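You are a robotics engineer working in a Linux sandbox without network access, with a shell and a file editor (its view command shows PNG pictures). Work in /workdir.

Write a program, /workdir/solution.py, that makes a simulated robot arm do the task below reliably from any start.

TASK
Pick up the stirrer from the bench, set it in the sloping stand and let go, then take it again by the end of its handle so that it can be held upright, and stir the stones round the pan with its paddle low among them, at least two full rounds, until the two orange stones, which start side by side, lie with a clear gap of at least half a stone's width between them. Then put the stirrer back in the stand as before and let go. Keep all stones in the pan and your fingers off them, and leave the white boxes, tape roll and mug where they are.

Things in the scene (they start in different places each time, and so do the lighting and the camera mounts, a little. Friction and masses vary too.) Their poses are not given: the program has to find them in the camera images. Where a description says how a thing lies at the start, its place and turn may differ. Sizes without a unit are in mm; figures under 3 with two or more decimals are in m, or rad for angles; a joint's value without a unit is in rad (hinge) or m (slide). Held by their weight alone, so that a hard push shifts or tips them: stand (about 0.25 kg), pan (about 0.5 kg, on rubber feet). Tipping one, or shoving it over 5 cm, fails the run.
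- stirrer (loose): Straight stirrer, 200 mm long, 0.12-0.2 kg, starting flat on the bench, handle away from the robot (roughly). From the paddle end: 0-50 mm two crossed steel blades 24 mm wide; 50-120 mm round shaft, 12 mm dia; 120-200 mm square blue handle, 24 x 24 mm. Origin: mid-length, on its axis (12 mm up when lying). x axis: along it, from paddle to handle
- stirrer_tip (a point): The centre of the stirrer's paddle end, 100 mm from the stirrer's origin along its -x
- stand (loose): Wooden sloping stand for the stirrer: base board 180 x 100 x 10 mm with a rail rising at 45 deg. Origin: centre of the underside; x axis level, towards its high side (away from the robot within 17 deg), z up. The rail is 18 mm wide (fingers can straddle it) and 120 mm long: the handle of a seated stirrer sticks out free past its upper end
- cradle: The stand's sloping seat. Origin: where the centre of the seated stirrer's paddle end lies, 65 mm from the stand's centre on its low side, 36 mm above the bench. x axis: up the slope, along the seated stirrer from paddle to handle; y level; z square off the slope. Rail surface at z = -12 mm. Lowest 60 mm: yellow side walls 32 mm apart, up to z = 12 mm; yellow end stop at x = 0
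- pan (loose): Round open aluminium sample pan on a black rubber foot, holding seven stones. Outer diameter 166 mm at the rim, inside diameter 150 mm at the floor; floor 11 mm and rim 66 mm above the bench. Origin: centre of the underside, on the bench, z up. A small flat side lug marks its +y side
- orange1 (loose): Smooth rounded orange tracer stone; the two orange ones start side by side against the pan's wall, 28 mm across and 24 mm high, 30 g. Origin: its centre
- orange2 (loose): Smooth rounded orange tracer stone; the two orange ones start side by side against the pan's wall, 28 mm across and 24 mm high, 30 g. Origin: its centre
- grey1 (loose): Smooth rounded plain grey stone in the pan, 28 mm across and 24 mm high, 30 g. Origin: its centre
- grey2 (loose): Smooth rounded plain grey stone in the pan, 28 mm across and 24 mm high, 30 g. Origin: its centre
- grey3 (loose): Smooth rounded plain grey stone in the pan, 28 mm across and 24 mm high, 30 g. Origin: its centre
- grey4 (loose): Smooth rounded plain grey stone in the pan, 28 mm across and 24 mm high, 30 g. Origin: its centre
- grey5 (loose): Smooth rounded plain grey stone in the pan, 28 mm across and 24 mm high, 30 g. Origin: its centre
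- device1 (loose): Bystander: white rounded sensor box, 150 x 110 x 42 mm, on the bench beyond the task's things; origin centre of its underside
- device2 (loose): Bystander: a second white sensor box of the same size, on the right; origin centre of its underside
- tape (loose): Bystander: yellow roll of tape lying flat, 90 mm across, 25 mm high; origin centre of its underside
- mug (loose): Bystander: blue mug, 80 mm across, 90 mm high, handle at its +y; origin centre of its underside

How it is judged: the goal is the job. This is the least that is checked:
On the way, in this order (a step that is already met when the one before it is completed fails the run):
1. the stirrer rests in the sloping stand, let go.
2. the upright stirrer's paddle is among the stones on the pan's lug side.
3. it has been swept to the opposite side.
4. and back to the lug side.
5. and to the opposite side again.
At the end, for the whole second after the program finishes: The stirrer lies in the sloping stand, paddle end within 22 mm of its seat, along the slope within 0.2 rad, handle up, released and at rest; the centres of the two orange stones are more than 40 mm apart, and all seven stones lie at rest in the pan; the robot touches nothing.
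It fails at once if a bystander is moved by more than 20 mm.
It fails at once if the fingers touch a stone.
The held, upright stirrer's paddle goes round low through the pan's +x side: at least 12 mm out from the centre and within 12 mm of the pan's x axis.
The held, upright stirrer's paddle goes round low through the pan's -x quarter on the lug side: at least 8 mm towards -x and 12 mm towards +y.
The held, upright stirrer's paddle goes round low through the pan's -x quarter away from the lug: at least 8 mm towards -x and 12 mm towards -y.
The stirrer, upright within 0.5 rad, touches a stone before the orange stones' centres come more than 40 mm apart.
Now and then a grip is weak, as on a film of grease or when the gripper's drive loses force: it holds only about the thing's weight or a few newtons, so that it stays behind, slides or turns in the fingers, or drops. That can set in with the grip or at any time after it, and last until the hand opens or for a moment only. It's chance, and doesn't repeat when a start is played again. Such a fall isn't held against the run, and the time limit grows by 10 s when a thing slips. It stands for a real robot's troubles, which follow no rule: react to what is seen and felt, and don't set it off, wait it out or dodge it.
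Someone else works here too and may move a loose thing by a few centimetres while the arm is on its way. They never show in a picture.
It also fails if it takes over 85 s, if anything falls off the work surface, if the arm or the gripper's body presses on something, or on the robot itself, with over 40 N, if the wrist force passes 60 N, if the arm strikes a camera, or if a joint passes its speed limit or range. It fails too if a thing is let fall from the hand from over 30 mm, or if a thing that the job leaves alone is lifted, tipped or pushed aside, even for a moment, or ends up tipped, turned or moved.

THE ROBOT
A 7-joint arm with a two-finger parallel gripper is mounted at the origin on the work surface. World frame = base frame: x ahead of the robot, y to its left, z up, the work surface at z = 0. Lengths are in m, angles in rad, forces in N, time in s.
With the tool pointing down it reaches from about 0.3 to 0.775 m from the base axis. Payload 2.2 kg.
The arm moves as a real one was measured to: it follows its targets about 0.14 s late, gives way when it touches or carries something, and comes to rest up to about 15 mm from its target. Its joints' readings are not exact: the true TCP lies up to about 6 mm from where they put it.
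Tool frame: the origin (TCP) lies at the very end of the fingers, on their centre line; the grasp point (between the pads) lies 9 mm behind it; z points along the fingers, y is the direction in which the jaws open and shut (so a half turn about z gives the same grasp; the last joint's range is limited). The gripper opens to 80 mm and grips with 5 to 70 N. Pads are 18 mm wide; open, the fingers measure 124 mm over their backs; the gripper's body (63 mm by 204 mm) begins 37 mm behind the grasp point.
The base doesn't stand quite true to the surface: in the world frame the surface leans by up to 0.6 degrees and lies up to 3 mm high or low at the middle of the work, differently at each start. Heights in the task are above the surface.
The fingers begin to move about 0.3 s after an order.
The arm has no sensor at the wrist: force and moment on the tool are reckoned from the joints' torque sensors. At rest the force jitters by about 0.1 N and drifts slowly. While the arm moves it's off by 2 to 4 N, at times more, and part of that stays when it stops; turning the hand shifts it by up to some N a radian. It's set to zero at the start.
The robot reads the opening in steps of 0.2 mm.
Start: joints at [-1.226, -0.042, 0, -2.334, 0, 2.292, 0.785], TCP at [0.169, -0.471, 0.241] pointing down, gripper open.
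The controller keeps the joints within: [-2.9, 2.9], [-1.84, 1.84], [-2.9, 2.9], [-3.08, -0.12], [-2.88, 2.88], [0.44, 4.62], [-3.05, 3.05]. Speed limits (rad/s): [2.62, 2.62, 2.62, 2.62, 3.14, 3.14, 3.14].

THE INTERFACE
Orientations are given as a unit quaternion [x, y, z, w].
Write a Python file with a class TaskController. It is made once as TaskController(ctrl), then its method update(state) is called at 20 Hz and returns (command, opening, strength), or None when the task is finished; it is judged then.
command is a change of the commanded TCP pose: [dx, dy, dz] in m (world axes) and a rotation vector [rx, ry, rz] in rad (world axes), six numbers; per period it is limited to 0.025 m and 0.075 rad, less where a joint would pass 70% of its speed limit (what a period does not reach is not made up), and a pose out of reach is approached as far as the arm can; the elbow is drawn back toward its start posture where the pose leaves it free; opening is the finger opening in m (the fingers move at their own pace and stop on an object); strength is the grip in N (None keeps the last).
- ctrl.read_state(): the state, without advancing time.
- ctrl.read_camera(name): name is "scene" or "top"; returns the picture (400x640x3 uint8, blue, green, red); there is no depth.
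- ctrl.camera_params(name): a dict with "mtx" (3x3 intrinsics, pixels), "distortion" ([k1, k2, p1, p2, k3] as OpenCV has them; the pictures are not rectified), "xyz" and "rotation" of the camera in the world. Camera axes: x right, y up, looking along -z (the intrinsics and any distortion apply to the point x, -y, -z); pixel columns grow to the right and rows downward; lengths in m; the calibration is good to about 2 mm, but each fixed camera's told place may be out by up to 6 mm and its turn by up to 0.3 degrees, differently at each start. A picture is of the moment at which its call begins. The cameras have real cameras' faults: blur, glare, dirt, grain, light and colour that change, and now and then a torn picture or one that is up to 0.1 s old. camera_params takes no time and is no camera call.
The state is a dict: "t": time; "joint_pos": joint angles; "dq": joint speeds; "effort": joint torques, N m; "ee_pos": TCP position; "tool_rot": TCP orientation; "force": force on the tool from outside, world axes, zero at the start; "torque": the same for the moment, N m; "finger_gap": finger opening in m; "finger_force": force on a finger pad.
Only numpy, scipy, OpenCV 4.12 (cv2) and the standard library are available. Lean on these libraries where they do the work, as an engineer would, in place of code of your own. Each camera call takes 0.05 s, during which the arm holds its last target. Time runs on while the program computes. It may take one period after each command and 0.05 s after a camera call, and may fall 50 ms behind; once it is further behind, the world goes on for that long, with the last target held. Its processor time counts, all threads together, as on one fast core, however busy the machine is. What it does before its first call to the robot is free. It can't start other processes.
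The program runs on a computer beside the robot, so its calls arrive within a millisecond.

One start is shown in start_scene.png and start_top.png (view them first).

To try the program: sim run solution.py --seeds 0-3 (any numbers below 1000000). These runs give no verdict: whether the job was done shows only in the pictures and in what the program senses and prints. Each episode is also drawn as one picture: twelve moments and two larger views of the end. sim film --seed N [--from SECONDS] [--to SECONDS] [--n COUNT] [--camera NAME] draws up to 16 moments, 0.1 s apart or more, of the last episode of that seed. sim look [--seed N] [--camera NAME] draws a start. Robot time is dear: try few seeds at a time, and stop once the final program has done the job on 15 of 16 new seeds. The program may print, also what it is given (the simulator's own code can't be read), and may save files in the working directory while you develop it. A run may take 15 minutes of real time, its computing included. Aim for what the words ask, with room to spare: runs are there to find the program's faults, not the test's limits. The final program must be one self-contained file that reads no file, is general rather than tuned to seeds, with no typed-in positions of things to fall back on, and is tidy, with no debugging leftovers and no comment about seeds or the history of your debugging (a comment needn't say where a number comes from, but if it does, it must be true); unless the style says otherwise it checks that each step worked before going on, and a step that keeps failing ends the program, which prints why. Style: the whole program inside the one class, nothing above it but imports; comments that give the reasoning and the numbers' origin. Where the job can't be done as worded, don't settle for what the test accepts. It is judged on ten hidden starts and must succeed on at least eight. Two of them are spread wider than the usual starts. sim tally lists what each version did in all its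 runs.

View /workdir/start_scene.png

View /workdir/start_top.png

```bash
cd /workdir; ls -la; sim --help; sim run --help; sim film --help; sim look --help; nproc; python3 --version
```

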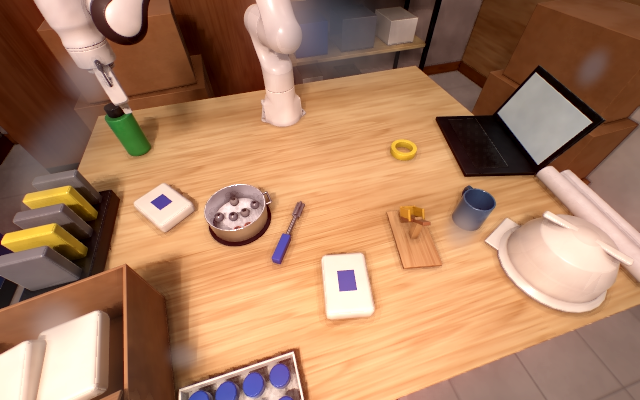

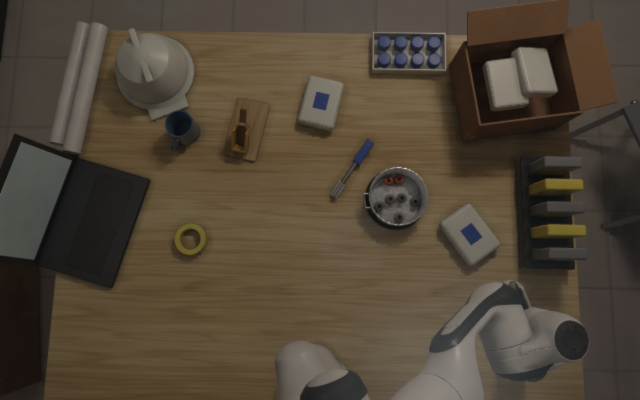

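```text
total 548
drwxr-xr-x  3 agent agent   4096 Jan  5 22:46 .
drwxr-xr-x 23 root  root    4096 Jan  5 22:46 ..
drwxr-xr-x  2 agent agent   4096 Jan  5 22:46 pics
-rw-r--r--  1 agent agent 316902 Jan  1  1970 start_scene.png
-rw-r--r--  1 agent agent 226182 Jan  1  1970 start_top.png
usage: sim [-h] {run,look,film,tally} ...

positional arguments:
  {run,look,film,tally}

options:
  -h, --help            show this help message and exit
usage: sim run [-h] [--seeds SEEDS] [--film] program

positional arguments:
  program

options:
  -h, --help     show this help message and exit
  --seeds SEEDS
  --film
usage: sim film [-h] [--seed SEED] [--from START] [--to STOP] [--n N]
                [--camera CAMERA]

options:
  -h, --help       show this help message and exit
  --seed SEED
  --from START
  --to STOP
  --n N
  --camera CAMERA
usage: sim look [-h] [--seed SEED] [--camera CAMERA]

options:
  -h, --help       show this help message and exit
  --seed SEED
  --camera CAMERA
4
Python 3.13.15
```

```bash
cd /workdir; ls -la . pics; sim tally; for s in 1 2 3; do sim look --seed $s; done; ls pics; python3 -c "import numpy, scipy, cv2; print(numpy.__version__, scipy.__version__, cv2.__version__)"; python3 -c "import matplotlib; print(matplotlib.__version__)"; pip list 2>/dev/null
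```

```bash
cd /workdir; mkdir -p dev; python3 -c "
import cv2,numpy as np
a=cv2.imread('start_top.png')[70:250,210:450];b=cv2.imread('start_scene.png')[160:290,195:455]
a=cv2.resize(a,None,fx=6,fy=6,interpolation=cv2.INTER_CUBIC);b=cv2.resize(b,None,fx=6,fy=6,interpolation=cv2.INTER_CUBIC)
cv2.imwrite('dev/a.png',cv2.convertScaleAbs(a,alpha=1.6));cv2.imwrite('dev/b.png',b)"
```

View /workdir/dev/a.png

View /workdir/dev/b.png

```text
.:
total 548
drwxr-xr-x  3 agent agent   4096 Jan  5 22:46 .
drwxr-xr-x 23 root  root    4096 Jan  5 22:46 ..
drwxr-xr-x  2 agent agent   4096 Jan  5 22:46 pics
-rw-r--r--  1 agent agent 316902 Jan  1  1970 start_scene.png
-rw-r--r--  1 agent agent 226182 Jan  1  1970 start_top.png

pics:
total 8
drwxr-xr-x 2 agent agent 4096 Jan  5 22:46 .
drwxr-xr-x 3 agent agent 4096 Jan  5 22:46 ..
no runs yet
picture: /workdir/pics/look_1.png
picture: /workdir/pics/look_2.png
picture: /workdir/pics/look_3.png
look_1.png
look_2.png
look_3.png
2.3.5 1.16.1 4.12.0
Traceback (most recent call last):
  File "<string>", line 1, in <module>
    import matplotlib; print(matplotlib.__version__)
    ^^^^^^^^^^^^^^^^^
ModuleNotFoundError: No module named 'matplotlib'
```

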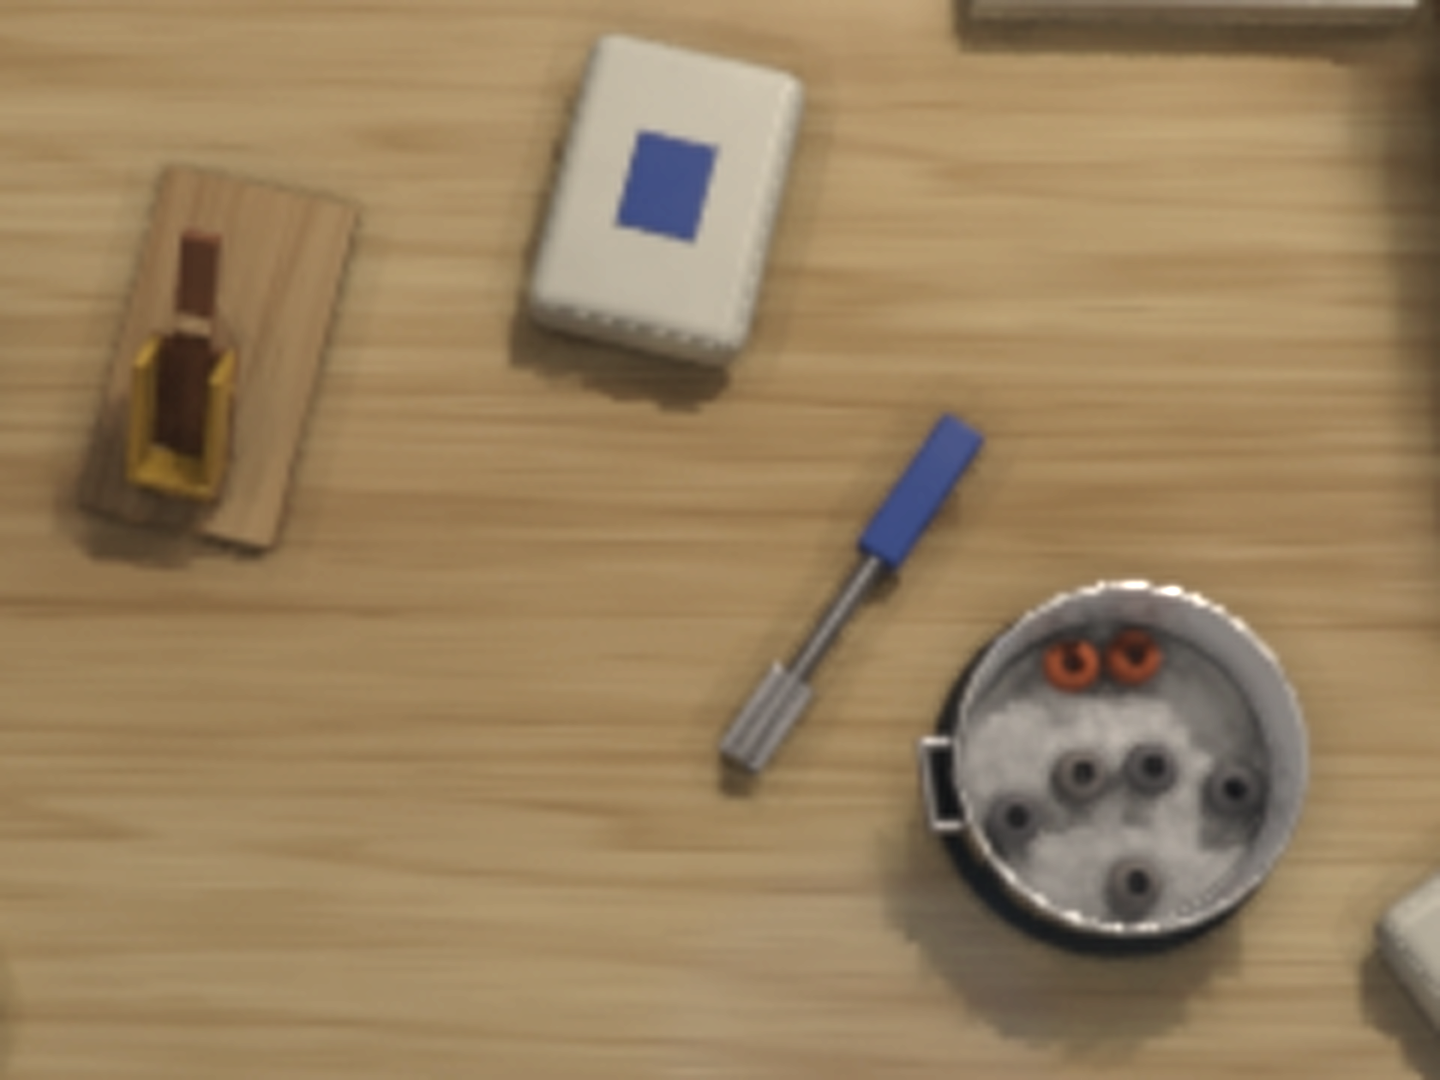

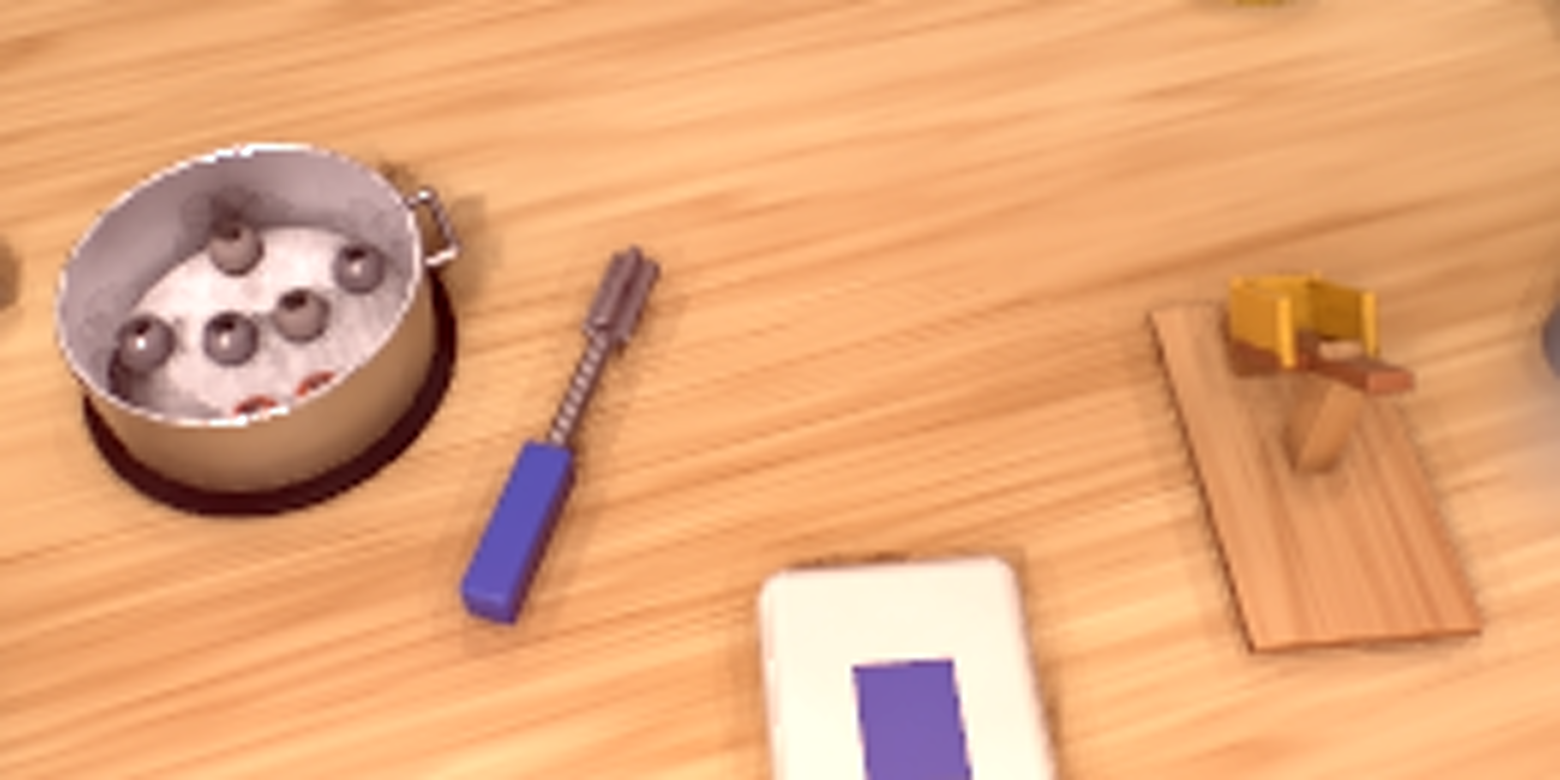

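View /workdir/pics/look_1.png

View /workdir/pics/look_2.png

```bash
cd /workdir; mkdir -p dev/data; cat > dev/grab.py <<'E'
import numpy as np, pickle, time, os
class TaskController:
    def __init__(s, ctrl):
        s.c=ctrl
    def update(s, st):
        d={'st':st}
        for n in ('top','scene'):
            d[n]=[s.c.read_camera(n) for _ in range(4)]
            d[n+'_p']=s.c.camera_params(n)
        print(st); print(d['top_p'],d['scene_p'], os.getcwd())
        pickle.dump(d,open('/workdir/dev/data/start_%d.pkl'%(time.time_ns()),'wb'))
        return None
E
time sim run dev/grab.py --seeds 0-1; ls dev/data pics
```

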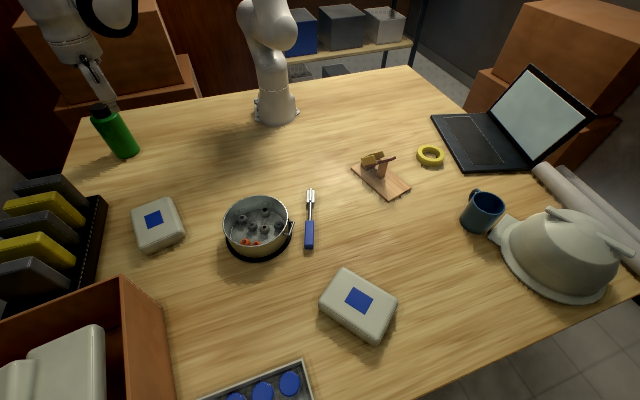

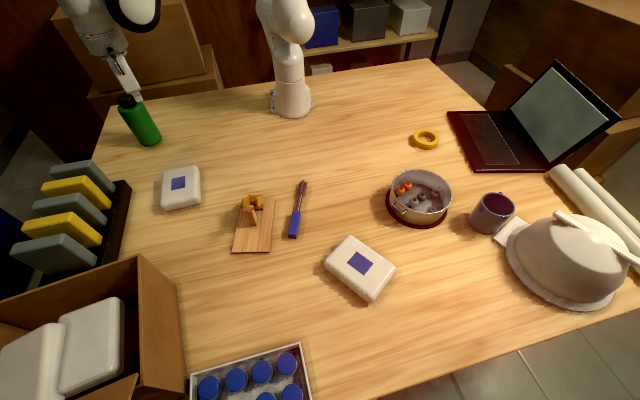

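```text
seed 0: ran (1.7 s)
  peaks (forces smoothed over 0.04 s; joint_speed as a share of its limit): {'wrist_N': 0.05, 'joint_speed': 0.0}
  printed:
    {'t': 0.0, 'joint_pos': array([-1.22610858e+00, -4.23136212e-02,  1.27331662e-04, -2.33428499e+00,
           -2.08509827e-07,  2.29229748e+00,  7.85416730e-01]), 'dq': array([-1.73581040e-03, -1.55461556e-03, -1.33007823e-03, -2.86489284e-04,
            1.00339411e-03,  2.49809894e-03, -2.06969419e-05]), 'effort': array([-5.70365914e-02, -2.64951263e+01, -7.68688773e-02,  2.07534189e+01,
            4.75674079e-01,  2.27570692e+00, -1.61749828e-02]), 'ee_pos': array([ 0.1690102 , -0.47056756,  0.24145294]), 'tool_rot': array([ 8.17925447e-01, -5.75324202e-01,  1.31773914e-04,  9.60734657e-05]), 'force': array([0., 0., 0.]), 'torque': array([-0.00381511, -0.00246775, -0.00573853]), 'finger_force': 0.0, 'finger_gap': 0.080568}
    {'mtx': array([[505.43333333,   0.        , 315.96666667],
           [  0.        , 504.84444444, 187.28888889],
           [  0.        ,   0.        ,   1.        ]]), 'distortion': array([0., 0., 0., 0., 0.]), 'xyz': array([ 0.28503644, -0.02826956,  1.45428265]), 'rotation': array([-0.06211876,  0.05937318,  0.70719683, -0.70177541])} {'mtx': array([[276.81481481,   0.        , 319.5       ],
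           [  0.        , 276.81481481, 199.5       ],
           [  0.        ,   0.        ,   1.        ]]), 'distortion': array([ 0.001 , -0.0002,  0.    ,  0.    ,  0.    ]), 'xyz': array([ 0.98726007, -0.1526175 ,  0.67198464]), 'rotation': array([0.2657489 , 0.19390984, 0.56846709, 0.75407007])} /workdir
seed 1: ran (1.7 s)
  peaks (forces smoothed over 0.04 s; joint_speed as a share of its limit): {'wrist_N': 0.04, 'joint_speed': 0.0}
  printed:
    {'t': 0.0, 'joint_pos': array([-1.22609805e+00, -4.23040906e-02,  1.02086639e-04, -2.33429566e+00,
            2.82067670e-06,  2.29232792e+00,  7.85395581e-01]), 'dq': array([-1.46964092e-03, -6.64392460e-05,  1.86907728e-03,  1.31068204e-03,
            9.02480808e-04,  9.26564064e-04,  8.47697770e-04]), 'effort': array([ 2.09041684e-01, -2.65510716e+01,  2.00215606e-01,  2.07327948e+01,
            4.80500383e-01,  2.27428910e+00, -1.65362082e-02]), 'ee_pos': array([ 0.16900416, -0.47057123,  0.24144625]), 'tool_rot': array([ 8.17926726e-01, -5.75322381e-01,  1.36922706e-04,  9.76547696e-05]), 'force': array([0., 0., 0.]), 'torque': array([ 0.00566284, -0.01295631,  0.00383326]), 'finger_force': 0.0, 'finger_gap': 0.080568}
    {'mtx': array([[505.43333333,   0.        , 315.96666667],
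           [  0.        , 504.84444444, 187.28888889],
           [  0.        ,   0.        ,   1.        ]]), 'distortion': array([0., 0., 0., 0., 0.]), 'xyz': array([ 0.27948601, -0.00879461,  1.47461161]), 'rotation': array([-0.06121523,  0.05926621,  0.71164953, -0.69734867])} {'mtx': array([[276.81481481,   0.        , 319.5       ],
           [  0.        , 276.81481481, 199.5       ],
           [  0.        ,   0.        ,   1.        ]]), 'distortion': array([ 0.001 , -0.0002,  0.    ,  0.    ,  0.    ]), 'xyz': array([ 0.99514391, -0.16994464,  0.62783471]), 'rotation': array([0.2863944 , 0.20069059, 0.54232464, 0.76392769])} /workdir
2 run
dev/data:
start_1799214542181100351.pkl
start_1799214542736682988.pkl

pics:
look_1.png
look_2.png
look_3.png

real	0m4.050s
user	0m0.027s
sys	0m0.000s
```

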